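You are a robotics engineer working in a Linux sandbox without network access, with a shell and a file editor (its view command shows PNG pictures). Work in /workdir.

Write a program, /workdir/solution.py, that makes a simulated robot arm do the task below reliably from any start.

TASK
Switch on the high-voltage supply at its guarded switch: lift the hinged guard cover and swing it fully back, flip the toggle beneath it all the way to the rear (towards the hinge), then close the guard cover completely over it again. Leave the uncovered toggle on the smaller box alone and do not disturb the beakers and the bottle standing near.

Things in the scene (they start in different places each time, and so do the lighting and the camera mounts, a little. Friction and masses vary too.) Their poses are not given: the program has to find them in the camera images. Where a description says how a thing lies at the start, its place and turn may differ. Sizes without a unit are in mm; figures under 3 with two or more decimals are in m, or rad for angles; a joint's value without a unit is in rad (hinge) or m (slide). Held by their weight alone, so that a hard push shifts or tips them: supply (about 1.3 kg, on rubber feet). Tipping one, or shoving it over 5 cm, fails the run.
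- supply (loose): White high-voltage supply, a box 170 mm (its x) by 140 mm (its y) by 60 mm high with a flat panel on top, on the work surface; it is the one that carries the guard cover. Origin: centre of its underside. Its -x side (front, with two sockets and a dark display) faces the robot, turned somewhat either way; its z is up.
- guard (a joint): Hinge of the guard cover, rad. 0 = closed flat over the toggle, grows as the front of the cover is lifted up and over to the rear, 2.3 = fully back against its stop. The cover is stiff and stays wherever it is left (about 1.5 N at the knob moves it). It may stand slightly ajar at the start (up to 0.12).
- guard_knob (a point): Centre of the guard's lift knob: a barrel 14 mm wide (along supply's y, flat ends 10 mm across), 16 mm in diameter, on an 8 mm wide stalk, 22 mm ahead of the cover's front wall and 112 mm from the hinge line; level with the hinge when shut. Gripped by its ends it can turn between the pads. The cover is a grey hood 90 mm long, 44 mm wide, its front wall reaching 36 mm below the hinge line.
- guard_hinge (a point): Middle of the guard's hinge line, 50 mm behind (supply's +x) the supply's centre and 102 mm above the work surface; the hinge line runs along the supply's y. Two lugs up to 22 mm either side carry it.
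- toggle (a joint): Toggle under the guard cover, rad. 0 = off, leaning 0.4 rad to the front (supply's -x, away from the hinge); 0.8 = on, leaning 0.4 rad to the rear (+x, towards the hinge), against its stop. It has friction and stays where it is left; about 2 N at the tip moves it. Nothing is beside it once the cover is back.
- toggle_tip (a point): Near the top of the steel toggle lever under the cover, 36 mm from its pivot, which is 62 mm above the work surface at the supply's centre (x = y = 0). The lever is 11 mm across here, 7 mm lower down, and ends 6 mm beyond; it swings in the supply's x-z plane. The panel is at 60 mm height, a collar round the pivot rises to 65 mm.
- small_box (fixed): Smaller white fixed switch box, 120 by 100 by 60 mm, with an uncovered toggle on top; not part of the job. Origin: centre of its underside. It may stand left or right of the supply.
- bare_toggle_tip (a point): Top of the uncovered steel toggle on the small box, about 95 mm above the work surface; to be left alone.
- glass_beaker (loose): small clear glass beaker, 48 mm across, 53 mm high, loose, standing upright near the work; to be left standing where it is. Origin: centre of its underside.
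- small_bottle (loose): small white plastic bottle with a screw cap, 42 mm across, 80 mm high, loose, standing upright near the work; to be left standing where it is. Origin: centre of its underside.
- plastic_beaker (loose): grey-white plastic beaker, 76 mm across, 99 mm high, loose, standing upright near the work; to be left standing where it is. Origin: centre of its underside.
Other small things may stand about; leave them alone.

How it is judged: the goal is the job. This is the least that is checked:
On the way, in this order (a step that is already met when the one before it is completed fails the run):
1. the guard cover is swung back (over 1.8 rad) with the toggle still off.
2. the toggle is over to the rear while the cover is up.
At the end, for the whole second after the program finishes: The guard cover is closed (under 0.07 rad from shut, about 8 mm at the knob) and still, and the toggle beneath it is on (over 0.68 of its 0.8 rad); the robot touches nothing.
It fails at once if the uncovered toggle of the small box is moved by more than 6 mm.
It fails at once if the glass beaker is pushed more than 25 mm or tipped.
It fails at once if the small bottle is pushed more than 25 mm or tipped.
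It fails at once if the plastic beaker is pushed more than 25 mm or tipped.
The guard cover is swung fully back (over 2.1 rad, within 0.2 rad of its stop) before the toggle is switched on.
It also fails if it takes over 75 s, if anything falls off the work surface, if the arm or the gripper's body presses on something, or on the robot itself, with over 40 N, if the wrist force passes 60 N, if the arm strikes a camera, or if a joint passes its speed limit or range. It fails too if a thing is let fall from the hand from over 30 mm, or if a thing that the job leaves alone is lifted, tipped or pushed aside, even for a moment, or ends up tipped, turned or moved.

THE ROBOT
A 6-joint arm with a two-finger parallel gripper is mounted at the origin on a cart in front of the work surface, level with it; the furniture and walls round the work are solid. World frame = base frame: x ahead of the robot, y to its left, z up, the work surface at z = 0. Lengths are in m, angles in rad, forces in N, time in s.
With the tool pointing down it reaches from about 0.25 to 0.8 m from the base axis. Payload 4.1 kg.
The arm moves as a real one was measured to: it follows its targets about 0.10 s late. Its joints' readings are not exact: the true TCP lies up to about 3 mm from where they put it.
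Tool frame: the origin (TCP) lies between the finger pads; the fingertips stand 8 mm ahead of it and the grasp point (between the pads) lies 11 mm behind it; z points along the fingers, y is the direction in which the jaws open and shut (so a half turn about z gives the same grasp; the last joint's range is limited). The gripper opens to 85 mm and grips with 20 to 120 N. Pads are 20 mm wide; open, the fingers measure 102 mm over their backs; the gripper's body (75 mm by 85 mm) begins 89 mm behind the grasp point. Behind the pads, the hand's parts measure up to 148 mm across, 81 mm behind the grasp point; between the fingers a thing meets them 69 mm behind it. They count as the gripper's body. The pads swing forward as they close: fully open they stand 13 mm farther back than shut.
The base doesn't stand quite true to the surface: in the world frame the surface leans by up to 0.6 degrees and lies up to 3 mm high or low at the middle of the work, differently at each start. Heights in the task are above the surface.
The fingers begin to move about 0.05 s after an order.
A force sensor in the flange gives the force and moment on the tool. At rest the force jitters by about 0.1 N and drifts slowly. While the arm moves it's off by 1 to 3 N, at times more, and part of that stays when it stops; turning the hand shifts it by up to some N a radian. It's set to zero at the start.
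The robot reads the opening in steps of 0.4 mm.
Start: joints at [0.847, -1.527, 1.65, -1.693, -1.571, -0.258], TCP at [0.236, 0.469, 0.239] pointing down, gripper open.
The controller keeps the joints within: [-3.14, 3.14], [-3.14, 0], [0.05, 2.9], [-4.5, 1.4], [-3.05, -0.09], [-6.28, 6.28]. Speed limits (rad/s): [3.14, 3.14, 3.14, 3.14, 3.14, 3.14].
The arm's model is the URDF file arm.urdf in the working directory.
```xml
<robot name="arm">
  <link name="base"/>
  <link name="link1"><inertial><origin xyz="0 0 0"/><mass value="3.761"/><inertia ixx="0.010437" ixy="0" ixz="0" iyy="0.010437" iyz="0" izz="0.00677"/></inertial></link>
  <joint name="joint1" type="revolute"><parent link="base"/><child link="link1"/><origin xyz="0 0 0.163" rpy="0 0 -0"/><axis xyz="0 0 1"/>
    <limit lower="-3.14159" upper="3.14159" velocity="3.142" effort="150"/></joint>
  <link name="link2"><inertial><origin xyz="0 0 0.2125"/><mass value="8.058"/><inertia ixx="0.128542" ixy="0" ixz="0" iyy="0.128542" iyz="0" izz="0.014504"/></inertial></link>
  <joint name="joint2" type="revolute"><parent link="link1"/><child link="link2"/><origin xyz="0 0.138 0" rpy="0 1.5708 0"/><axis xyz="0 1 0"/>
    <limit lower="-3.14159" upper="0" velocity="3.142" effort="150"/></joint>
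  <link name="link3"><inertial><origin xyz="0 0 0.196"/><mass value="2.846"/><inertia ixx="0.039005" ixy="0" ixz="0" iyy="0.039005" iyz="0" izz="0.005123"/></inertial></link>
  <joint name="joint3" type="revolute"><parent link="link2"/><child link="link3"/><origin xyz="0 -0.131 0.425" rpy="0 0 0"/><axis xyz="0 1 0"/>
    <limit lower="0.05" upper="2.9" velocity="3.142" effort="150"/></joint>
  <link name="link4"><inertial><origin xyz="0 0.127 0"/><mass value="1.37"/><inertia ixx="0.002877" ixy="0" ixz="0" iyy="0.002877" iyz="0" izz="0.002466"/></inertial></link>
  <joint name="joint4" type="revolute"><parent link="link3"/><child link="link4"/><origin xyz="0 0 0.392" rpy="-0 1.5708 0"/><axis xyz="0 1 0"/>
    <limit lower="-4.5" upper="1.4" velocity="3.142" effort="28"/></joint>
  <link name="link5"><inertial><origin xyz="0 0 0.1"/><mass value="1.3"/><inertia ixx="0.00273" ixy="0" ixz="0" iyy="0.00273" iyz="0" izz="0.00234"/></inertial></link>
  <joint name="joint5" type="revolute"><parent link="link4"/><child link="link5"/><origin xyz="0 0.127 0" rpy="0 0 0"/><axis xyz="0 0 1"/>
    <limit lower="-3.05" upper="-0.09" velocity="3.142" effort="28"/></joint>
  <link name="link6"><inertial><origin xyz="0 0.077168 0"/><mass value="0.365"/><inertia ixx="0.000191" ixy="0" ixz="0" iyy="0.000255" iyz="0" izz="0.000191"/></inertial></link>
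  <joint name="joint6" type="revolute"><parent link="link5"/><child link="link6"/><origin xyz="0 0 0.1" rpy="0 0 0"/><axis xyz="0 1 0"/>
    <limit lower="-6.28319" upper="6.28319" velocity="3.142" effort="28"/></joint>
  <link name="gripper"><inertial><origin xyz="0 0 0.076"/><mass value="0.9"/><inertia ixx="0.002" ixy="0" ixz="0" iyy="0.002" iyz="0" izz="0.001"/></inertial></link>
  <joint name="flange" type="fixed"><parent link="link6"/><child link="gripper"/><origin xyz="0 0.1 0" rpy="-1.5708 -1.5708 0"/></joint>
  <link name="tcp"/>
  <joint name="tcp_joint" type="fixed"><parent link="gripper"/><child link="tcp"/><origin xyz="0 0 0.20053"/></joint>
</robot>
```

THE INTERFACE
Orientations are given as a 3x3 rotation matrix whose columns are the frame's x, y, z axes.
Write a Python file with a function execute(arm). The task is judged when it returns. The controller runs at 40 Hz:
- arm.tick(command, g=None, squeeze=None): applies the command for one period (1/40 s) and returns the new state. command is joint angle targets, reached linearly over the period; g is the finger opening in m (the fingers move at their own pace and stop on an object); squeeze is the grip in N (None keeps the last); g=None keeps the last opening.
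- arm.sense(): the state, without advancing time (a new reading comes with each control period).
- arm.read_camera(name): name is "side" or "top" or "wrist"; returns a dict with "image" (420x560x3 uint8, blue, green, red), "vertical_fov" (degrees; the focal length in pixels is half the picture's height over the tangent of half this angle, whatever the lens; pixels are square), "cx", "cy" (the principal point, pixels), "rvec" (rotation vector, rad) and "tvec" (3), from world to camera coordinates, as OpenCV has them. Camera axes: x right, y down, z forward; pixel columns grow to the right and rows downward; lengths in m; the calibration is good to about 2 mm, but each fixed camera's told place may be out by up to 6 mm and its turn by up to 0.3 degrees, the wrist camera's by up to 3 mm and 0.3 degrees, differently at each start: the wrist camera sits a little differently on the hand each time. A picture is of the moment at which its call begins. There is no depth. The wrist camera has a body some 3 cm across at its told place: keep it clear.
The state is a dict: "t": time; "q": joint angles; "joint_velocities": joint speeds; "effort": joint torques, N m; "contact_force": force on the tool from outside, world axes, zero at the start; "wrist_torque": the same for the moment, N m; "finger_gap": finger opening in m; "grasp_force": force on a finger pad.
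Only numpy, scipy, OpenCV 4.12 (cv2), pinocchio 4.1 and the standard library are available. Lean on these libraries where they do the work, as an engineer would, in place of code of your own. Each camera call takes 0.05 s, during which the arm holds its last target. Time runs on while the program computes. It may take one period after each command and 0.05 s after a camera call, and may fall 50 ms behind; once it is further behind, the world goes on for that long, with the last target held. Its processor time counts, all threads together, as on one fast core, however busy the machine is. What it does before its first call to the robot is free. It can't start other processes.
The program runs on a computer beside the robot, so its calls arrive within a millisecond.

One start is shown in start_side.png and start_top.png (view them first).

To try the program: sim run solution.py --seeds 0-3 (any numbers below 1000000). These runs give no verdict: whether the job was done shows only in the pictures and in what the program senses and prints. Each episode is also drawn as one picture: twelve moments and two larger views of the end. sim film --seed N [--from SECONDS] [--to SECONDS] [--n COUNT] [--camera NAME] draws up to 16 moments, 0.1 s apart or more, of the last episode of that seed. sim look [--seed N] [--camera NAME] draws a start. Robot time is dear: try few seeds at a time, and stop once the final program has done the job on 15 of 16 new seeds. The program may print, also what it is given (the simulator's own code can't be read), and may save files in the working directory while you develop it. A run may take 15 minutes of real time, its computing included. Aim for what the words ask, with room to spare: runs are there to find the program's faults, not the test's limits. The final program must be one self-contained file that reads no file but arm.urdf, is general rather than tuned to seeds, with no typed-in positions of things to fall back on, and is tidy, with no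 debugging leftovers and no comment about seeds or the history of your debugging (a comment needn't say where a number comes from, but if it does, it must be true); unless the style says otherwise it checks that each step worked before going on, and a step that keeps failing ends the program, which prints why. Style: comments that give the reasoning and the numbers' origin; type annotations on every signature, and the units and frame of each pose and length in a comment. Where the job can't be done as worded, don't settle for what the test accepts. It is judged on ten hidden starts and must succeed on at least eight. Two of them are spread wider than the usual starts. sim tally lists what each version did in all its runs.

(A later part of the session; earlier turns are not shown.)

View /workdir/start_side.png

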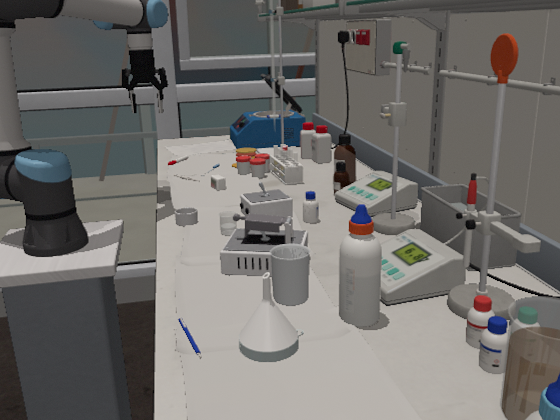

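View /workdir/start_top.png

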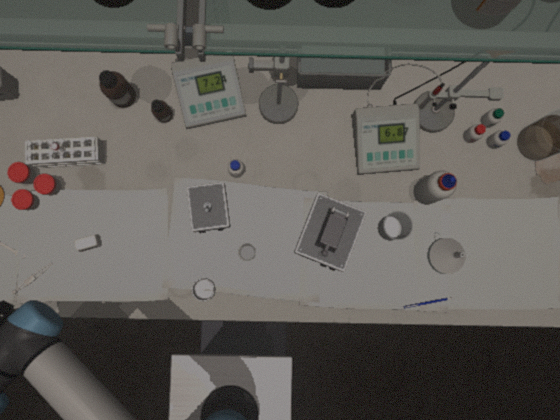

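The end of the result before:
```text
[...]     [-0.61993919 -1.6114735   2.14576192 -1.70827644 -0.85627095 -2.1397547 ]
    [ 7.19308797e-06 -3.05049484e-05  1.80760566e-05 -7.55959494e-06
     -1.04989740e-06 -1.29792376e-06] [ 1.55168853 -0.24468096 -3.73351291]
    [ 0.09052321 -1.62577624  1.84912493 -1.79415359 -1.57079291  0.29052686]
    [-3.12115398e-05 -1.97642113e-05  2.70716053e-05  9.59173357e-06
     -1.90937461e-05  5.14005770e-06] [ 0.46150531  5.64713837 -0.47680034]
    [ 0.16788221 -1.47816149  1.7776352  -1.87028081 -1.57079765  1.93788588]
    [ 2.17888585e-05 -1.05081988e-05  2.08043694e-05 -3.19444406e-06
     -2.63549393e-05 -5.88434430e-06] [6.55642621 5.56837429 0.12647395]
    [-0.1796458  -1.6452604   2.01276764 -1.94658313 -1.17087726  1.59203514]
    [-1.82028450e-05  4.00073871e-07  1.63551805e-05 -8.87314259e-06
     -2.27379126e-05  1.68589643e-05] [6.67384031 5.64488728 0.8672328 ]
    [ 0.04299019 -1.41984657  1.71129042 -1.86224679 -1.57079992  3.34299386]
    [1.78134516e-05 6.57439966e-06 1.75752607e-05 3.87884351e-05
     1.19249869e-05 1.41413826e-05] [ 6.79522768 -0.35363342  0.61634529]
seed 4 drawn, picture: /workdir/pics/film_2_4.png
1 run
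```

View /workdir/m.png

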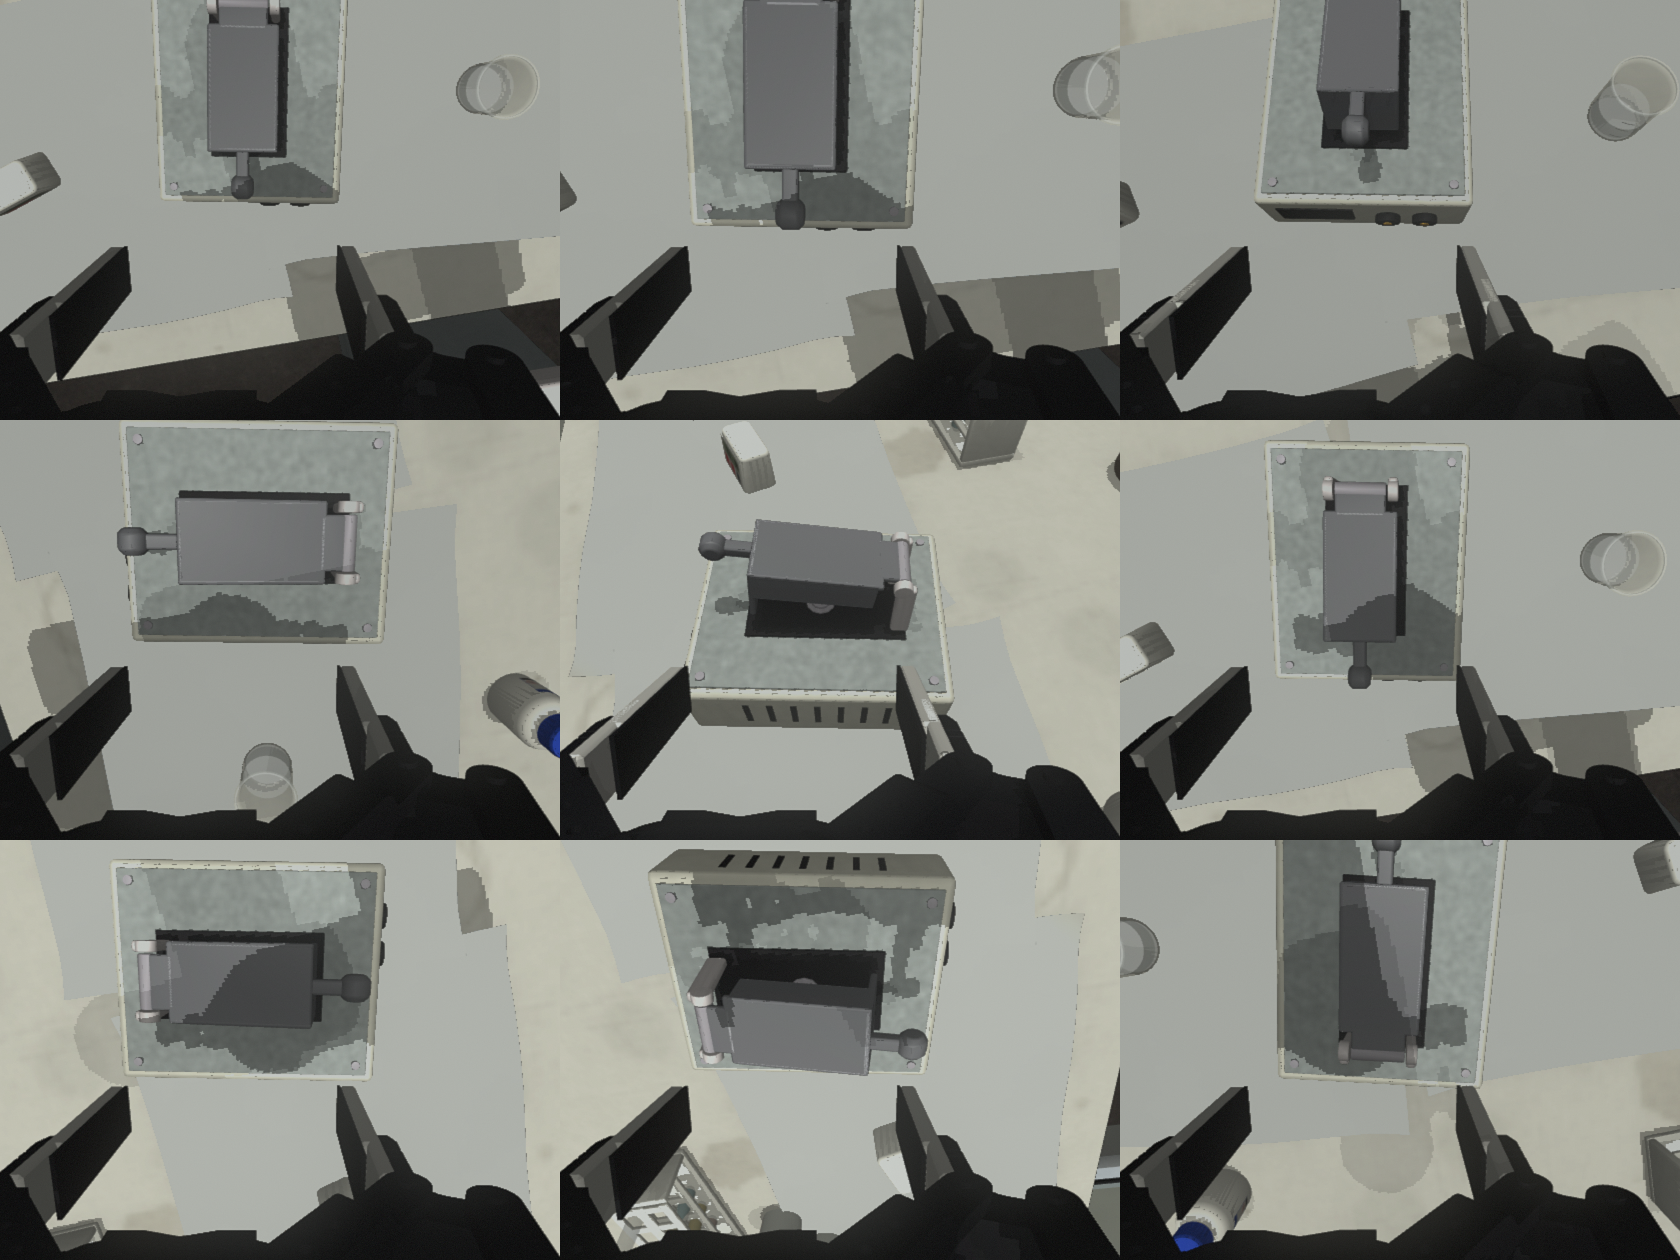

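```bash
cd /workdir; python3 -c "
import cv2,numpy as np,pickle
im=[c['image'] for c in pickle.load(open('d/views4.pkl','rb'))]
z=lambda i,x,y:cv2.resize(im[i][y:y+280,x:x+310],None,fx=3,fy=3,interpolation=cv2.INTER_CUBIC)
g=lambda a:(255*(a/255)**.7).astype('uint8')
cv2.imwrite('m.png',g(np.vstack([np.hstack([z(3,100,0),z(4,100,60)]),np.hstack([z(6,100,0),z(7,90,0)])])))"
cat > ba.py <<'E'
import cv2,numpy as np,pickle
from scipy.optimize import least_squares
from scipy.spatial.transform import Rotation as Rot
V=pickle.load(open('d/views4.pkl','rb'))
obs={'sFL':{0:(173.5,186),1:(708,208),2:(1273,181.5),3:(137.5,439.5),5:(1289.5,664),6:(365.5,884),7:(932,903)},
'sFR':{2:(1454,184),4:(699.5,676),6:(355,1064.5)},
'sRL':{3:(378,443),4:(920,541),5:(1280.5,459),6:(128,879.5),7:(670.5,897),8:(1465.5,1072)},
'sRR':{3:(367,627.5),4:(934,680),5:(1451.5,462),6:(138.5,1062),8:(1294.5,1064)},
'knob':{0:(242,186),1:(790,214),2:(1355,130),3:(131.5,541),4:(712,546),5:(1359.5,676),6:(355.5,988),7:(912,1044)},
'hFL':{0:(208,151),1:(744.5,168),2:(1317,90),3:(176,498),4:(755,519.5),5:(1323,640),6:(314,945),7:(872,1009),8:(1426,885)},
'hFR':{0:(277,153),1:(836,170),2:(1399,92),3:(178,583),4:(748,571),5:(1395,641.5),6:(312,1028),7:(868,1075),8:(1340,882)},
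'hRL':{0:(207.5,24),3:(327,500.5),4:(882,533),5:(1323,511),6:(168,942),7:(730,994)},
'hRR':{0:(280,26),3:(325,584),4:(879,585),5:(1396,513),6:(170,1023),7:(734,1062)}}
def run(cal):
 def res(x):
  r=[]
  for k,(n,o) in enumerate(obs.items()):
    for v,(u,w) in o.items():
      c=V[v];p=Rot.from_rotvec(c['rvec']).apply(x[7+3*k:10+3*k])+c['tvec']
      p=Rot.from_rotvec(x[:3]).apply(p)+x[3:6]; F=210/np.tan(np.radians(c['vertical_fov']/2))
      a=p[:2]/p[2]; a=a*(1+x[6]*a@a)
      r+=list(a*F+[c['cx'],c['cy']]-[u%560,w%420])
  return np.r_[r,x[:3]/.005*cal,x[3:6]/.003*cal,x[6]/.1*cal]
 s=least_squares(res,np.r_[np.zeros(7),np.tile([.47,.17,.08],len(obs))]); print(np.std(s.fun),s.x[:7].round(4))
 P=s.x[7:].reshape(-1,3); c=P[:4].mean(0); c[2]=0; a=P[2]+P[3]-P[0]-P[1]; y=np.arctan2(a[1],a[0]);print(c,y)
 for n,p in zip(obs,P): print(n,(Rot.from_euler('z',-y).apply(p-c)*1000).round(1))
run(1000);run(.5)
E
python3 ba.py
```

View /workdir/m.png

View /workdir/pics/film_2_4.png

```text
34.263323229079454 [ 0. -0.  0.  0. -0. -0.  0.]
[0.48257821 0.18464872 0.        ] -0.3098154455088469
sFL [-94.7  26.6 -51.2]
sFR [-73.4 -26.6  14.1]
sRL [ 90.9  33.6 -20.7]
sRR [ 77.1 -33.6  41.5]
knob [-59.5 -17.9 117. ]
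hFL [-40.4  -0.  101. ]
hFR [-35.1 -29.  130.1]
hRL [40.1  3.8 86.3]
hRR [ 35.4 -17.4 122.4]
26.28731585375476 [ 0.4993 -0.0739 -0.0531  0.0231  0.1228  0.0394 -0.6018]
[0.48783406 0.18341967 0.        ] -0.2022155120190154
sFL [-137.4   55.   -39.4]
sFR [-55.4 -55.  190.9]
sRL [139.   52.4 -94.3]
sRR [ 53.9 -52.4 124.1]
knob [-68.2  -5.3 101.3]
hFL [-50.8  13.   70.2]
hFR [-44.4 -24.5 113.2]
hRL [34.9  3.4 56.4]
hRR [ 31.1 -27.4 116.4]
```

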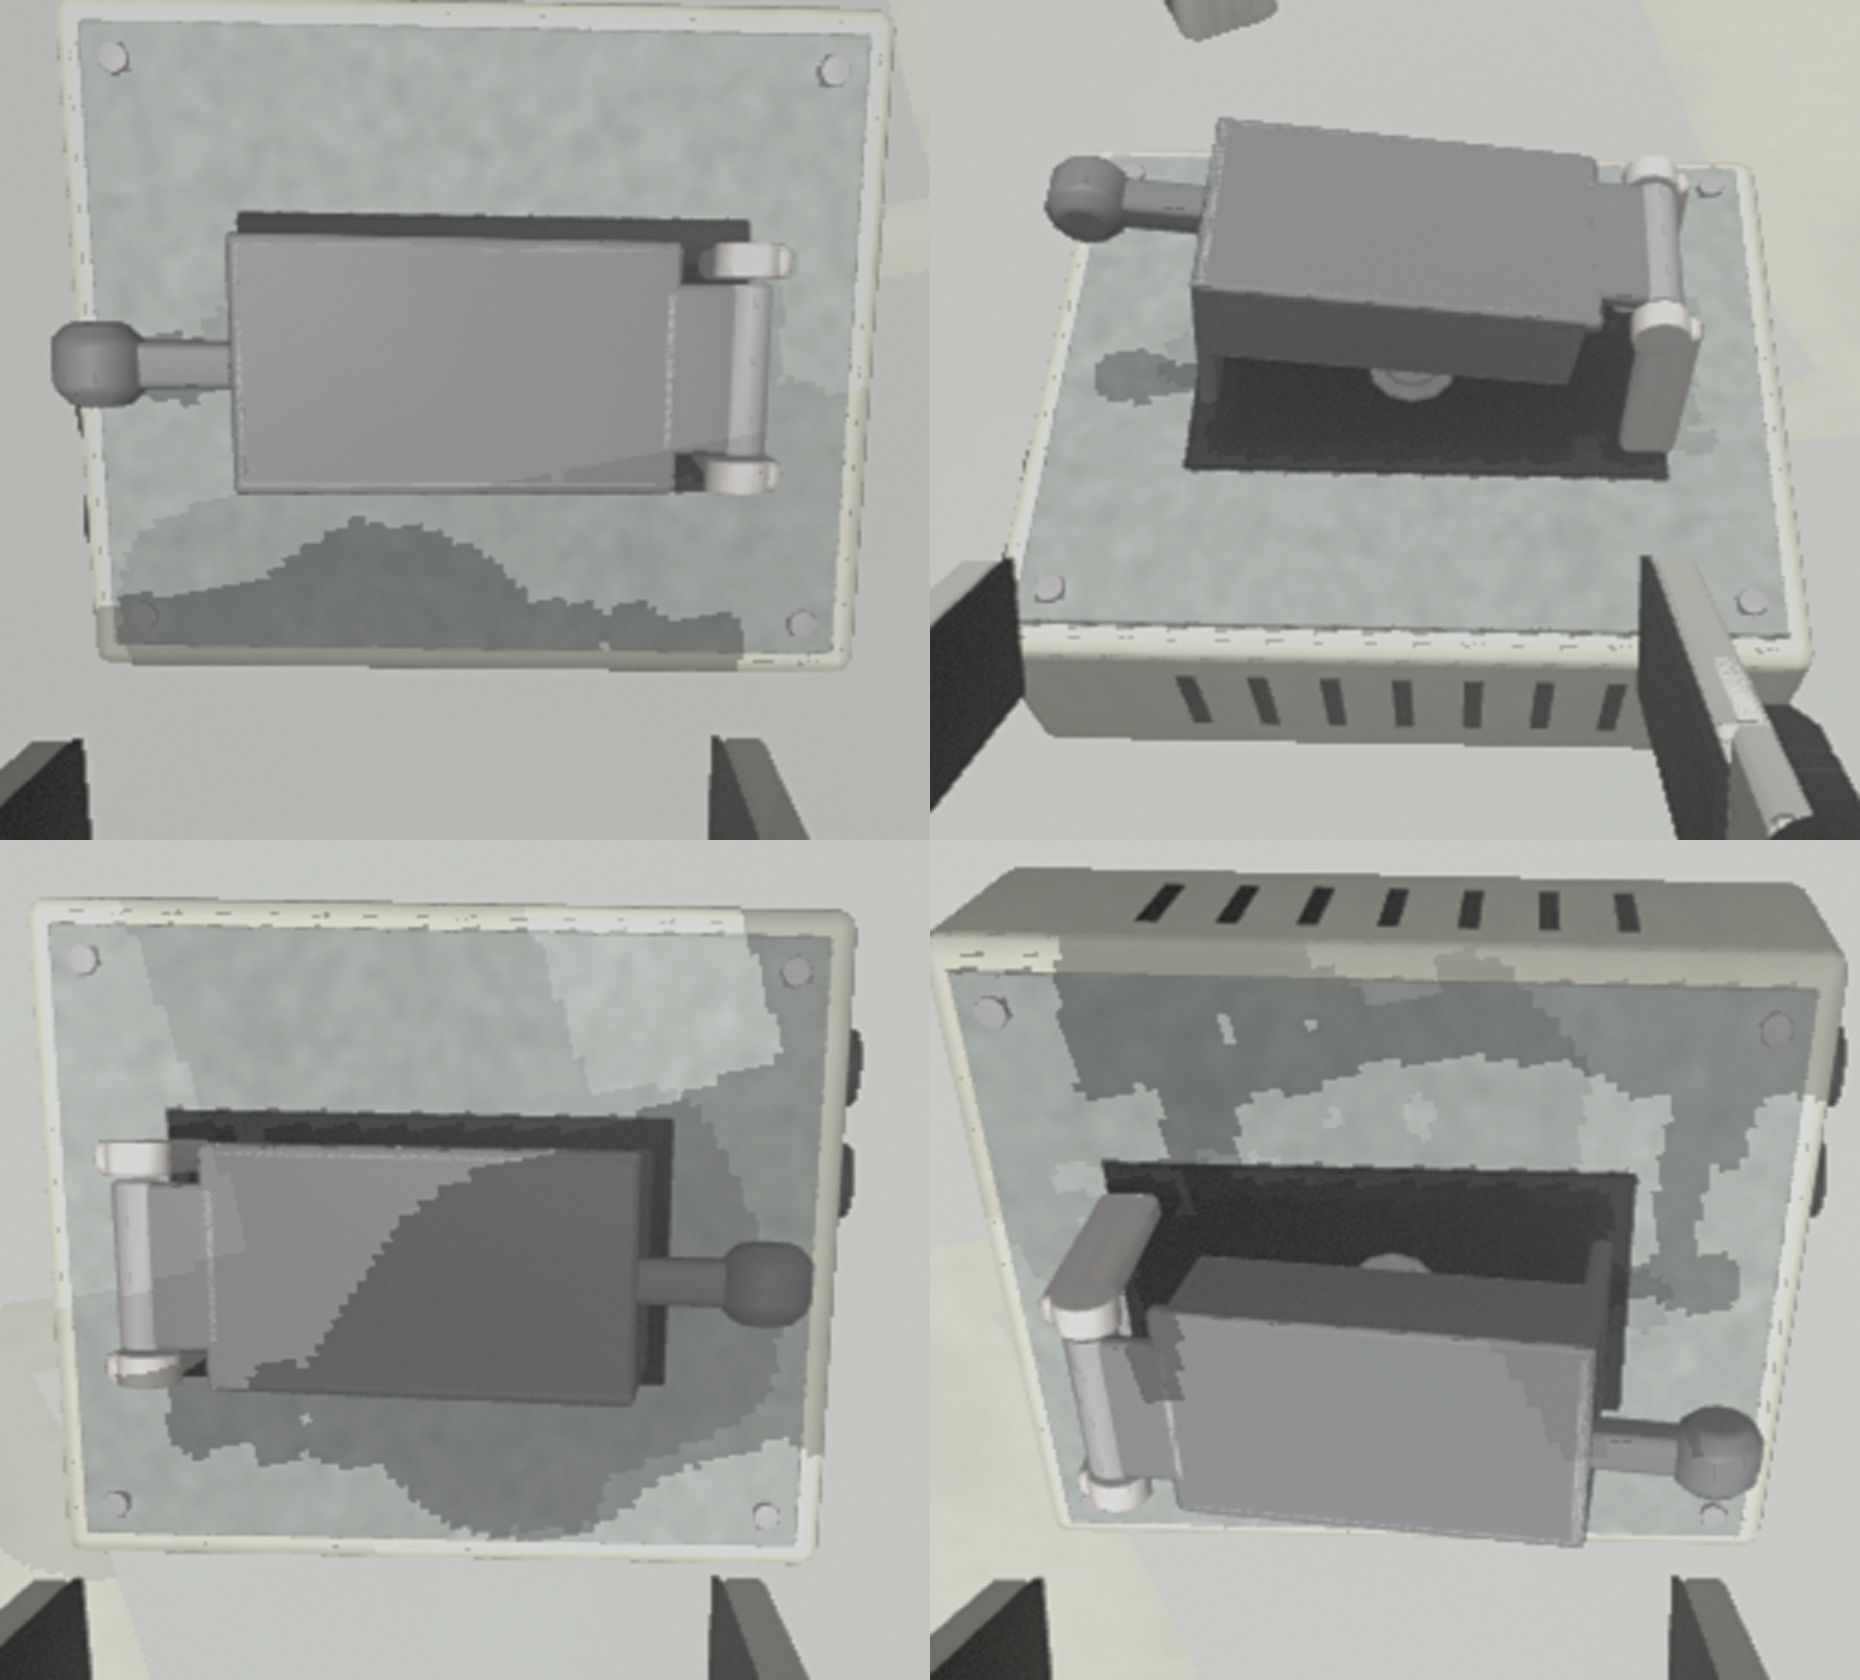

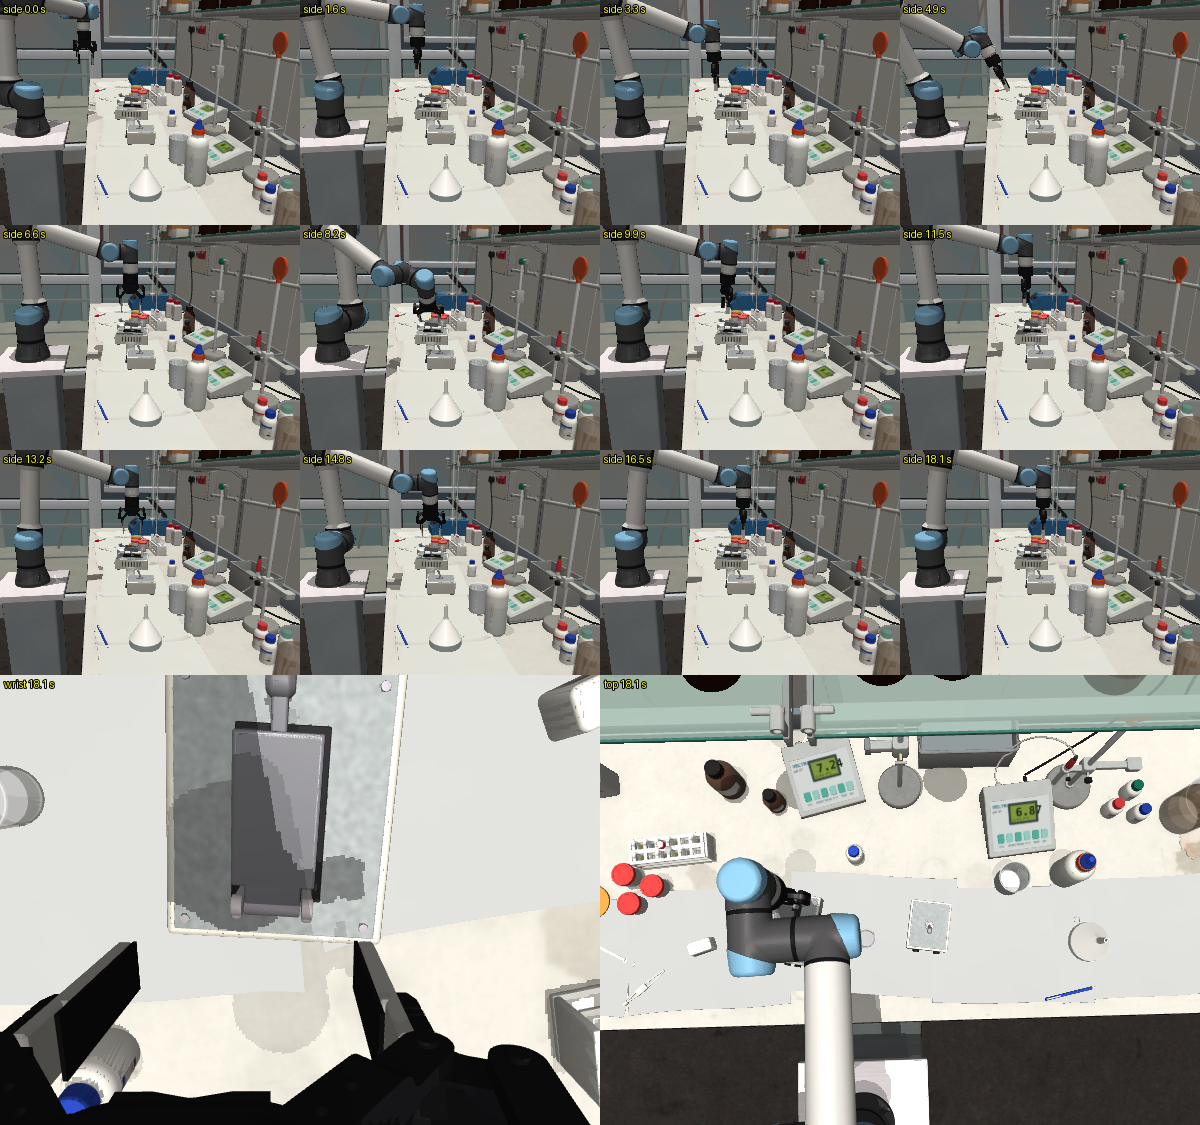

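```bash
cd /workdir; python3 - <<'E'
s=open('ba.py').read()
s=s.replace("def run(cal):","""for a,b in (('sFL','sFR'),('sRL','sRR'),('hFL','hFR'),('hRL','hRR')):
  for v in (6,7):
    x=obs[a].pop(v,None);y=obs[b].pop(v,None)
    if x: obs[b][v]=x
    if y: obs[a][v]=y
O={3:(100,0),4:(100,60),6:(100,0),7:(90,0)}
def Z(d): return {v:((u%930-1)/3+O[v][0],(w%840-1)/3+O[v][1]) for v,(u,w) in d.items()}
obs.update(plFL=Z({3:(237,211),6:(664,1385)}),plFR=Z({4:(1184,467),6:(674,1120),7:(1637,1175)}),plRL=Z({3:(750,220),6:(178,1376)}),plRR=Z({4:(1668,479),6:(166,1109),7:(1102,1161)}),
paFL=Z({3:(78,20),6:(797,1544),7:(1742,1537)}),paFR=Z({3:(118,643),6:(833,937),7:(1819,990),4:(1021,622)}),paRL=Z({3:(871,35),6:(88,1531),4:(1737,169),7:(1073,1523)}),paRR=Z({3:(834,654),4:(1790,634),6:(47,922),7:(946,970)}),
lugL=Z({3:(750,260),4:(1651,172),6:(1*138,1366),7:(1119,1492)}),lugR=Z({3:(738,476),4:(1660,324),6:(133,1158),7:(1086,1318)}),
skFR=Z({4:(1198,354),7:(1590,1272)}),skRR=Z({4:(1568,384),7:(1200,1257)}))
def run(cal):""")
open('ba.py','w').write(s)
E
python3 ba.py
```

```text
2.42348506540861 [ 0.  0.  0.  0. -0.  0. -0.]
[0.47911687 0.17378864 0.        ] -0.20747664679896108
sFL [-71.   56.4  59.3]
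sFR [-71.7 -56.4  65.2]
sRL [71.6 56.4 62.7]
sRR [ 71.1 -56.4  61. ]
knob [-59.8  -0.4 117. ]
hFL [-37.7  21.  116.6]
hFR [-37.9 -21.4 117.6]
hRL [ 38.4  21.2 107. ]
hRR [ 36.7 -21.7 107.7]
plFL [-50.1  30.   46.6]
plFR [-48.  -27.3  65.2]
plRL [59.2 29.  46.8]
plRR [ 55.1 -28.4  63.2]
paFL [-78.5  64.6  59.9]
paFR [-78.  -62.1  61.6]
paRL [78.7 63.1 60.8]
paRR [ 78.1 -63.5  60.6]
lugL [ 50.4  18.5 106.5]
lugR [ 49.9 -18.7 105.1]
skFR [-36.8 -27.8 106.2]
skRR [ 34.4 -16.9  81.6]
0.9689918510348181 [-0.003  -0.0019  0.0136  0.0011 -0.0028  0.0095  0.0175]
[0.4791554  0.17411453 0.        ] -0.20137394434421585
sFL [-73.3  58.   62.2]
sFR [-72.9 -58.   63.2]
sRL [72.8 57.9 63.9]
sRR [ 73.4 -57.9  62.7]
knob [-61.9   0.2 118.4]
hFL [-39.   21.8 118.9]
hFR [-38.8 -21.9 119.9]
hRL [ 39.2  22.3 109.2]
hRR [ 37.9 -21.8 109.5]
plFL [-49.1  28.3  65. ]
plFR [-48.5 -28.3  64. ]
plRL [57.  28.1 65.3]
plRR [ 58.2 -28.6  62.7]
paFL [-79.9  64.4  64.4]
paFR [-79.4 -64.8  61.9]
paRL [80.3 64.5 62.7]
paRR [ 81.1 -65.   61.5]
lugL [ 51.7  18.8 109.2]
lugR [ 51.6 -19.3 107.5]
skFR [-37.2 -31.3 110.5]
skRR [ 35.  -20.8  87.5]
```

```bash
cd /workdir; sed -i 's/skFR=Z({4:(1198,354),7:(1590,1272)}),skRR=Z({4:(1568,384),7:(1200,1257)})//; s/len(obs))\])/len(obs))],loss="soft_l1",f_scale=.5)/; s/run(1000);run(.5)/run(.3)/' ba.py; python3 ba.py
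```

```text
1.0271699383235067 [-0.0007 -0.0034  0.0161  0.0014 -0.0018  0.0074  0.0062]
[0.47903112 0.17414287 0.        ] -0.19929815717155983
sFL [-73.   57.6  61.9]
sFR [-72.4 -57.6  63. ]
sRL [72.2 57.5 64.1]
sRR [ 73.1 -57.5  62.7]
knob [-6.120e+01  1.000e-01  1.183e+02]
hFL [-38.5  21.7 118.6]
hFR [-38.5 -21.9 119.3]
hRL [ 38.8  22.1 109. ]
hRR [ 37.8 -21.8 110.2]
plFL [-48.7  28.1  64.6]
plFR [-48.1 -28.1  64. ]
plRL [56.8 28.  64.8]
plRR [ 58.  -28.4  62.7]
paFL [-79.5  64.2  64.1]
paFR [-79.1 -64.6  62.3]
paRL [79.7 64.3 62.7]
paRR [ 80.7 -64.7  61.7]
lugL [ 51.4  19.1 108.6]
lugR [ 51.4 -19.2 107.1]
```

```bash
cd /workdir; cat >> ba.py <<'E'
np.set_printoptions(precision=4,suppress=True)
for c in V:
    R=cv2.Rodrigues(np.array(c['rvec']))[0]; C=np.eye(4); C[:3,:3]=R.T; C[:3,3]=-R.T@np.array(c['tvec']); X=np.linalg.inv(c['T'])@C
    print(X[:3,3],Rot.from_matrix(X[:3,:3]).as_rotvec(),c['vertical_fov'],c['cx'])
E
sed -i 's/^ for n,p in zip(obs,P).*/ vs=np.array([v for o in obs.values() for v in o]); r=s.fun[:-7].reshape(-1,2); [print(v,r[vs==v].mean(0).round(2),r[vs==v].std(0).round(2)) for v in range(9)]/' ba.py; python3 ba.py
```

```text
1.0271699383235067 [-0.0007 -0.0034  0.0161  0.0014 -0.0018  0.0074  0.0062]
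[0.47903112 0.17414287 0.        ] -0.19929815717155983
0 [0.01 0.05] [0.76 0.52]
1 [-0.36  0.01] [0.69 0.07]
2 [-1.57 -1.64] [0.44 0.99]
3 [0.31 0.23] [0.93 0.32]
4 [-1.28  0.27] [1.25 1.13]
5 [ 0.63 -0.23] [0.39 0.6 ]
6 [-0.11  0.34] [0.68 0.51]
7 [-0.09 -0.17] [1.32 0.95]
8 [0.94 0.35] [0.92 1.1 ]
[ 0.0698  0.0216 -0.1799] [-0.1852 -0.1853  1.5613] 49.48452854367975 284.3859530044848
[ 0.0698  0.0216 -0.1799] [-0.1853 -0.1853  1.5613] 49.48452854367975 284.3859530044848
[ 0.0698  0.0216 -0.1799] [-0.1852 -0.1854  1.5614] 49.48452854367975 284.3859530044848
[ 0.0698  0.0216 -0.1799] [-0.1853 -0.1853  1.5614] 49.48452854367975 284.3859530044848
[ 0.0698  0.0216 -0.1799] [-0.1852 -0.1854  1.5614] 49.48452854367975 284.3859530044848
[ 0.0698  0.0216 -0.1799] [-0.1852 -0.1854  1.5613] 49.48452854367975 284.3859530044848
[ 0.0698  0.0216 -0.1799] [-0.1853 -0.1854  1.5614] 49.48452854367975 284.3859530044848
[ 0.0698  0.0216 -0.1799] [-0.1853 -0.1854  1.5613] 49.48452854367975 284.3859530044848
[ 0.0698  0.0216 -0.1799] [-0.1853 -0.1854  1.5614] 49.48452854367975 284.3859530044848
```

```bash
cd /workdir; for s in $(seq 10 39); do sim look --seed $s --camera top; done | awk '{print $2}' > looks.txt; wc -l looks.txt
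cat > vis.py <<'E'
from __future__ import annotations
from dataclasses import dataclass, replace
from typing import Any, NamedTuple
import cv2, numpy as np
from scipy.ndimage import map_coordinates
from scipy.optimize import least_squares
from scipy.spatial.transform import Rotation
Array=np.ndarray
class View:
    def __init__(self, shot):
        self.image=shot['image']
        grey=shot['image'].astype(np.float32).mean(axis=2)
        self.shade=np.log(grey+20.)
        f=grey.shape[0]/2/np.tan(np.radians(shot['vertical_fov'])/2)
        self.K=np.array([[f,0,shot['cx']],[0,f,shot['cy']],[0,0,1]])
        self.R=Rotation.from_rotvec(np.ravel(shot['rvec'])).as_matrix(); self.t=np.ravel(shot['tvec'])
    def project(self,p):
        u=(p@self.R.T+self.t)@self.K.T
        return u[...,:2]/u[...,2:]
RECTS=[(-.08,.08,.065,.0605,True),(-.048,.058,.028,.061,True),(-.04,.038,.022,.109,False)]
def search(view,centre,reach,yaws,step):
    half=int((reach+.1)/step); n=2*half+1; out=[]
    for yaw in yaws:
        Rz=Rotation.from_euler('z',yaw).as_matrix(); score=np.zeros((n,n),np.float32); tot=0
        for x0,x1,w,z,signed in RECTS:
            o=np.r_[centre,z]-Rz@[half*step,half*step,0]
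            H=view.K@np.column_stack([view.R@Rz[:,0]*step,view.R@Rz[:,1]*step,view.R@o+view.t])
            plan=cv2.warpPerspective(view.shade,H,(n,n),flags=cv2.INTER_LINEAR|cv2.WARP_INVERSE_MAP,borderMode=cv2.BORDER_REPLICATE)
            gx=cv2.blur(np.tanh(cv2.Sobel(plan,-1,1,0,scale=.25/.15)),(1,int(2*w/step)|1))
            gy=cv2.blur(np.tanh(cv2.Sobel(plan,-1,0,1,scale=.25/.15)),(int((x1-x0)/step)|1,1))
            for g,x,y,L in ((-gx,x0,0,2*w),(gx,x1,0,2*w),(-gy,(x0+x1)/2,-w,x1-x0),(gy,(x0+x1)/2,w,x1-x0)):
                score+=L*np.roll(g if signed else np.abs(g),(-round(y/step),-round(x/step)),(0,1)); tot+=L
        m=int(.1/step); sc=score[m:-m,m:-m]/tot
        for k in range(2):
            _,b,_,loc=cv2.minMaxLoc(sc); out.append((b,*(centre+Rz[:2,:2]@(np.array(loc)+m-half)*step),yaw)); cv2.circle(sc,loc,int(.05/step),0,-1)
    out=np.array(sorted(out,reverse=True))
    return out[0],out[np.linalg.norm(out[:,1:3]-out[0,1:3],axis=1)>.02][0]
if __name__=='__main__':
    import pickle,time
    c=pickle.load(open('d/p_83341.pkl','rb'))['top']; T=[]
    for fn in [f'pics/look_{i}.png' for i in range(1,7)]+open('looks.txt').read().split():
        c['image']=cv2.imread(fn); v=View(c); t=time.process_time(); a,b=search(v,np.array([.5,0]),.42,np.arange(-1,1.01,.04),.0025); print(a.round(3),b.round(3),round(time.process_time()-t,2))
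        P=Rotation.from_euler('z',a[3]).apply([[-.085,-.07,.06],[.085,-.07,.06],[.085,.07,.06],[-.085,.07,.06]])+[a[1],a[2],0]; u=v.project(P); m=u.mean(0).astype(int)
        im=c['image'].copy()
        for p in u: cv2.circle(im,tuple(np.round(p).astype(int).tolist()),1,(0,0,255),-1)
        T.append(cv2.resize(im[m[1]-70:m[1]+70,m[0]-70:m[0]+70],None,fx=2,fy=2))
    cv2.imwrite('m.png',np.vstack([np.hstack(T[i:i+6]) for i in range(0,36,6)]))
E
python3 vis.py
```

View /workdir/m.png

```text
30 looks.txt
[ 0.641  0.516 -0.22   0.04 ] [ 0.385  0.516 -0.172  0.08 ] 0.76
[ 0.446  0.528  0.171 -0.28 ] [0.405 0.868 0.044 0.24 ] 0.69
[ 0.497  0.503 -0.12   0.   ] [ 0.338  0.737 -0.39   0.08 ] 0.77
[ 0.507  0.477  0.176 -0.2  ] [0.382 0.841 0.056 0.2  ] 0.78
[ 0.541  0.476 -0.191 -0.28 ] [ 0.365  0.066 -0.037  0.92 ] 0.73
[ 0.389  0.457  0.242 -0.04 ] [0.382 0.874 0.035 0.16 ] 0.71
[ 0.503  0.522  0.184 -0.2  ] [ 0.323  0.737 -0.357  0.08 ] 0.72
[ 0.531  0.629  0.078 -0.6  ] [0.426 0.845 0.03  0.16 ] 0.68
[ 0.473  0.579 -0.204 -0.4  ] [ 0.355  0.715 -0.382  0.04 ] 0.71
[ 0.594  0.583 -0.144 -0.12 ] [ 0.344  0.75  -0.396  0.08 ] 0.73
[ 0.603  0.615 -0.07   0.32 ] [ 0.327  0.655 -0.096  0.28 ] 0.74
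[ 0.561  0.584  0.112 -0.32 ] [ 0.342  0.73  -0.395  0.08 ] 0.77
[ 0.491  0.62  -0.236 -0.12 ] [ 0.376  0.067 -0.031  1.   ] 0.74
[ 0.677  0.585  0.059 -0.28 ] [ 0.343  0.745 -0.392  0.08 ] 0.78
[ 0.591  0.544 -0.168 -0.24 ] [ 0.328  0.069 -0.046  0.88 ] 0.82
[ 0.601  0.536 -0.139 -0.36 ] [ 0.328  0.726 -0.376  0.08 ] 0.94
[ 0.531  0.523 -0.235  0.   ] [ 0.489  0.545 -0.191  0.04 ] 0.72
[ 0.505  0.594  0.158 -0.44 ] [ 0.356  0.7   -0.38   0.04 ] 0.74
[ 0.501  0.603 -0.146  0.12 ] [ 0.364  0.703 -0.395  0.04 ] 0.72
[ 0.423  0.655  0.121 -0.36 ] [0.398 0.875 0.045 0.16 ] 0.85
[ 0.66   0.58  -0.081  0.2  ] [0.404 0.88  0.026 0.2  ] 0.83
[ 0.489  0.587  0.031 -0.4  ] [0.463 0.873 0.042 0.16 ] 0.82
[0.461 0.587 0.083 0.   ] [0.355 0.856 0.044 0.2  ] 0.81
[ 0.596  0.537 -0.04   0.16 ] [ 0.343  0.072 -0.006  0.84 ] 0.75
[ 0.541  0.562  0.114 -0.48 ] [0.36  0.864 0.066 0.2  ] 0.7
[ 0.509  0.531  0.18  -0.2  ] [ 0.332  0.708 -0.389  0.04 ] 0.71
[ 0.548  0.52   0.073 -0.2  ] [ 0.339  0.731 -0.394  0.04 ] 0.72
[ 0.433  0.635 -0.112  0.16 ] [0.394 0.865 0.044 0.16 ] 0.69
[ 0.493  0.492 -0.164 -0.2  ] [ 0.343  0.721 -0.374  0.08 ] 0.67
[ 0.631  0.419 -0.251 -0.4  ] [0.393 0.836 0.027 0.2  ] 0.67
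[0.525 0.552 0.178 0.   ] [ 0.322  0.749 -0.381  0.08 ] 0.73
[ 0.488  0.532 -0.239  0.04 ] [ 0.324  0.5   -0.193  0.04 ] 0.69
[ 0.489  0.499  0.121 -0.24 ] [0.366 0.843 0.025 0.16 ] 0.71
[ 0.525  0.444 -0.291 -0.08 ] [0.398 0.853 0.027 0.16 ] 0.71
[0.517 0.536 0.181 0.08 ] [ 0.328  0.711 -0.399  0.04 ] 0.7
[ 0.541  0.599 -0.163 -0.24 ] [0.392 0.872 0.029 0.2  ] 0.73
```

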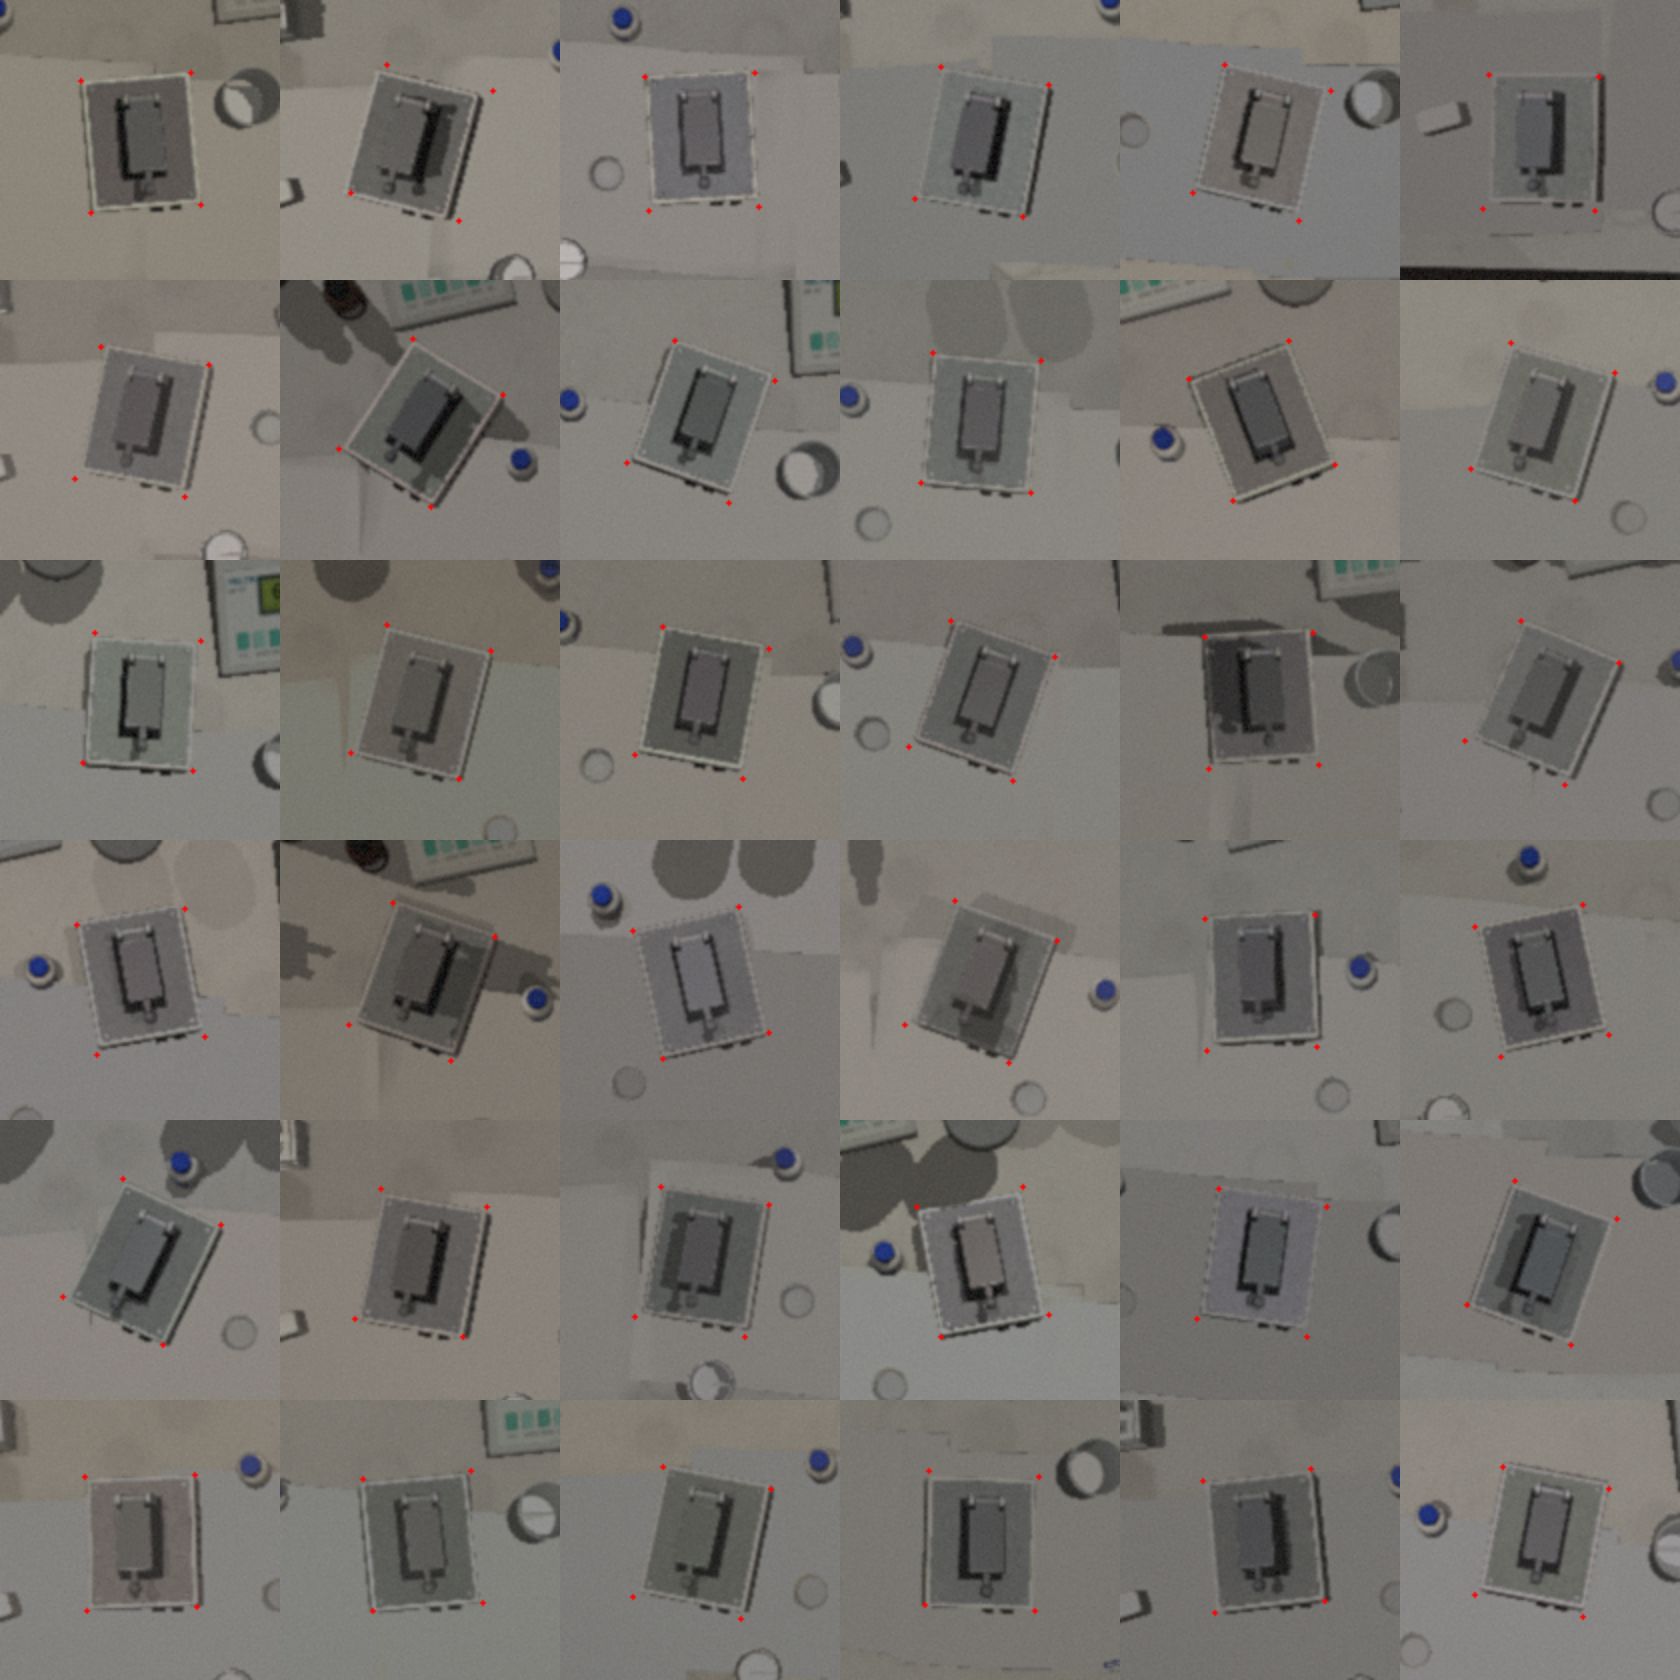

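```bash
cd /workdir; cat > cal.py <<'E'
from vis import *
import pickle
np.set_printoptions(precision=2,suppress=True,linewidth=200)
S=pickle.load(open('d/views4.pkl','rb')); V=[View(c) for c in S]
names='th pax pay plx0 plx1 ply plz hx0 hx1 hy hz k1 f'.split()
g0=np.array([.12,.08,.065,-.048,.058,.028,.061,-.04,.038,.022,.106,0,0])
H=np.array([.05,0,.102])
def model(g):
    th,pax,pay,x0,x1,ply,plz,hx0,hx1,hy,hz=g[:11]
    P=[];N=[];sg=[];cov=[]
    for a,b,w,z,s,c in ((-pax,pax,pay,.0605,1,0),(x0,x1,ply,plz,1,0),(hx0,hx1,hy,hz,-1,1)):
        C=np.array([[b,w,z],[a,w,z],[a,-w,z],[b,-w,z],[b,w,z]])
        for i,n in enumerate([(0,1,0),(-1,0,0),(0,-1,0),(1,0,0)][:4-c]):
            for t in np.linspace(.05,.95,24): P.append(C[i]+t*(C[i+1]-C[i]));N.append(n);sg.append(s);cov.append(c)
    P=np.array(P);N=np.array(N,float);cov=np.array(cov,bool);R=Rotation.from_euler('y',th)
    P[cov]=R.apply(P[cov]-H)+H;N[cov]=R.apply(N[cov])
    return P,N,np.array(sg),cov
def proj(v,p,P,g):
    u=v.project(Rotation.from_rotvec(p[3:]).apply(P)+p[:3]); a=(u-v.K[:2,2])/v.K[0,0]
    return a*(1+g[12]+g[11]*(a*a).sum(-1,keepdims=True))*v.K[0,0]+v.K[:2,2]
poses=[]
for v in V:
    a,_=search(v,np.array([.479,.174]),.015,np.arange(-.26,-.14,.01),.001); poses.append([a[1],a[2],0,0,0,a[3]]); print(a*1000)
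x=np.r_[g0,np.ravel(poses)]; x00=x.copy()
for it,r in enumerate([6,4,2.5,2,2]):
    g=x[:13];P,N,sg,cov=model(g);M=[];ims=[]
    for v,p in zip(V,x[13:].reshape(-1,6)):
        u=proj(v,p,P,g);t=proj(v,p,P+np.cross(N,[0,0,1])*1e-3,g)-u;n=np.c_[t[:,1],-t[:,0]];n/=np.linalg.norm(n,axis=1)[:,None]
        o=np.arange(-r,r+.01,.1);q=u[:,None]+o[None,:,None]*n[:,None]
        im=cv2.GaussianBlur(v.image.astype('f4').mean(2),(0,0),.7)
        f=lambda q:map_coordinates(im,[q[...,1],q[...,0]],order=3)
        G=(f(q+.5*n[:,None])-f(q-.5*n[:,None]))*sg[:,None];k=G.argmax(1)
        hull=cv2.convexHull(proj(v,p,np.array([[a,b,c] for a in(-.044,.059) for b in(-.024,.024) for c in (.064,.122)]),g).astype('f4'))
        ok=(G.max(1)>3)&(k>0)&(k<len(o)-1)&(u[:,1]>4)&(u[:,1]<243)&(cov|np.array([cv2.pointPolygonTest(hull,tuple(a),False)<0 for a in u]))
        M.append((ok,q[np.arange(len(k)),k],n)); I=v.image.copy()
        for a in M[-1][1][ok]: I[int(round(a[1])),int(round(a[0]))]=(0,0,255)
        ims.append(I)
    def res(x):
        g=x[:13];P=model(g)[0]
        w=np.array([1e2,1e5,1e2,1e2,1e2,1e2,1e2,1e2,1e4,1e2,1e2,1,1]) if it>0 else 1e5
        return np.concatenate([((proj(v,p,P,g)-m)*n).sum(1)[ok] for v,p,(ok,m,n) in zip(V,x[13:].reshape(-1,6),M)]+[(g-g0)*w,(x-x00)[13:]*10])
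    s=least_squares(res,x,loss='soft_l1',f_scale=.3,x_scale='jac',max_nfev=25);x=s.x
    print(np.median(abs(s.fun)),dict(zip(names,(x[:13]*1000).round(1).tolist())))
print(x[13:].reshape(-1,6)*1000)
cv2.imwrite('m.png',np.vstack([np.hstack(ims[i:i+3]) for i in (0,3,6)]))
E
time python3 cal.py
```

```text
[ 401.46  479.77  172.81 -210.  ]
Traceback (most recent call last):
  File "/workdir/cal.py", line 23, in <module>
    a,_=search(v,np.array([.479,.174]),.015,np.arange(-.26,-.14,.01),.001); poses.append([a[1],a[2],0,0,0,a[3]]); print(a*1000)
        ~~~~~~^^^^^^^^^^^^^^^^^^^^^^^^^^^^^^^^^^^^^^^^^^^^^^^^^^^^^^^^^^^^
  File "/workdir/vis.py", line 37, in search
    return out[0],out[np.linalg.norm(out[:,1:3]-out[0,1:3],axis=1)>.02][0]
                  ~~~~~~~~~~~~~~~~~~~~~~~~~~~~~~~~~~~~~~~~~~~~~~~~~~~~~^^^
IndexError: index 0 is out of bounds for axis 0 with size 0

real	0m0.897s
user	0m1.243s
sys	0m0.103s
```

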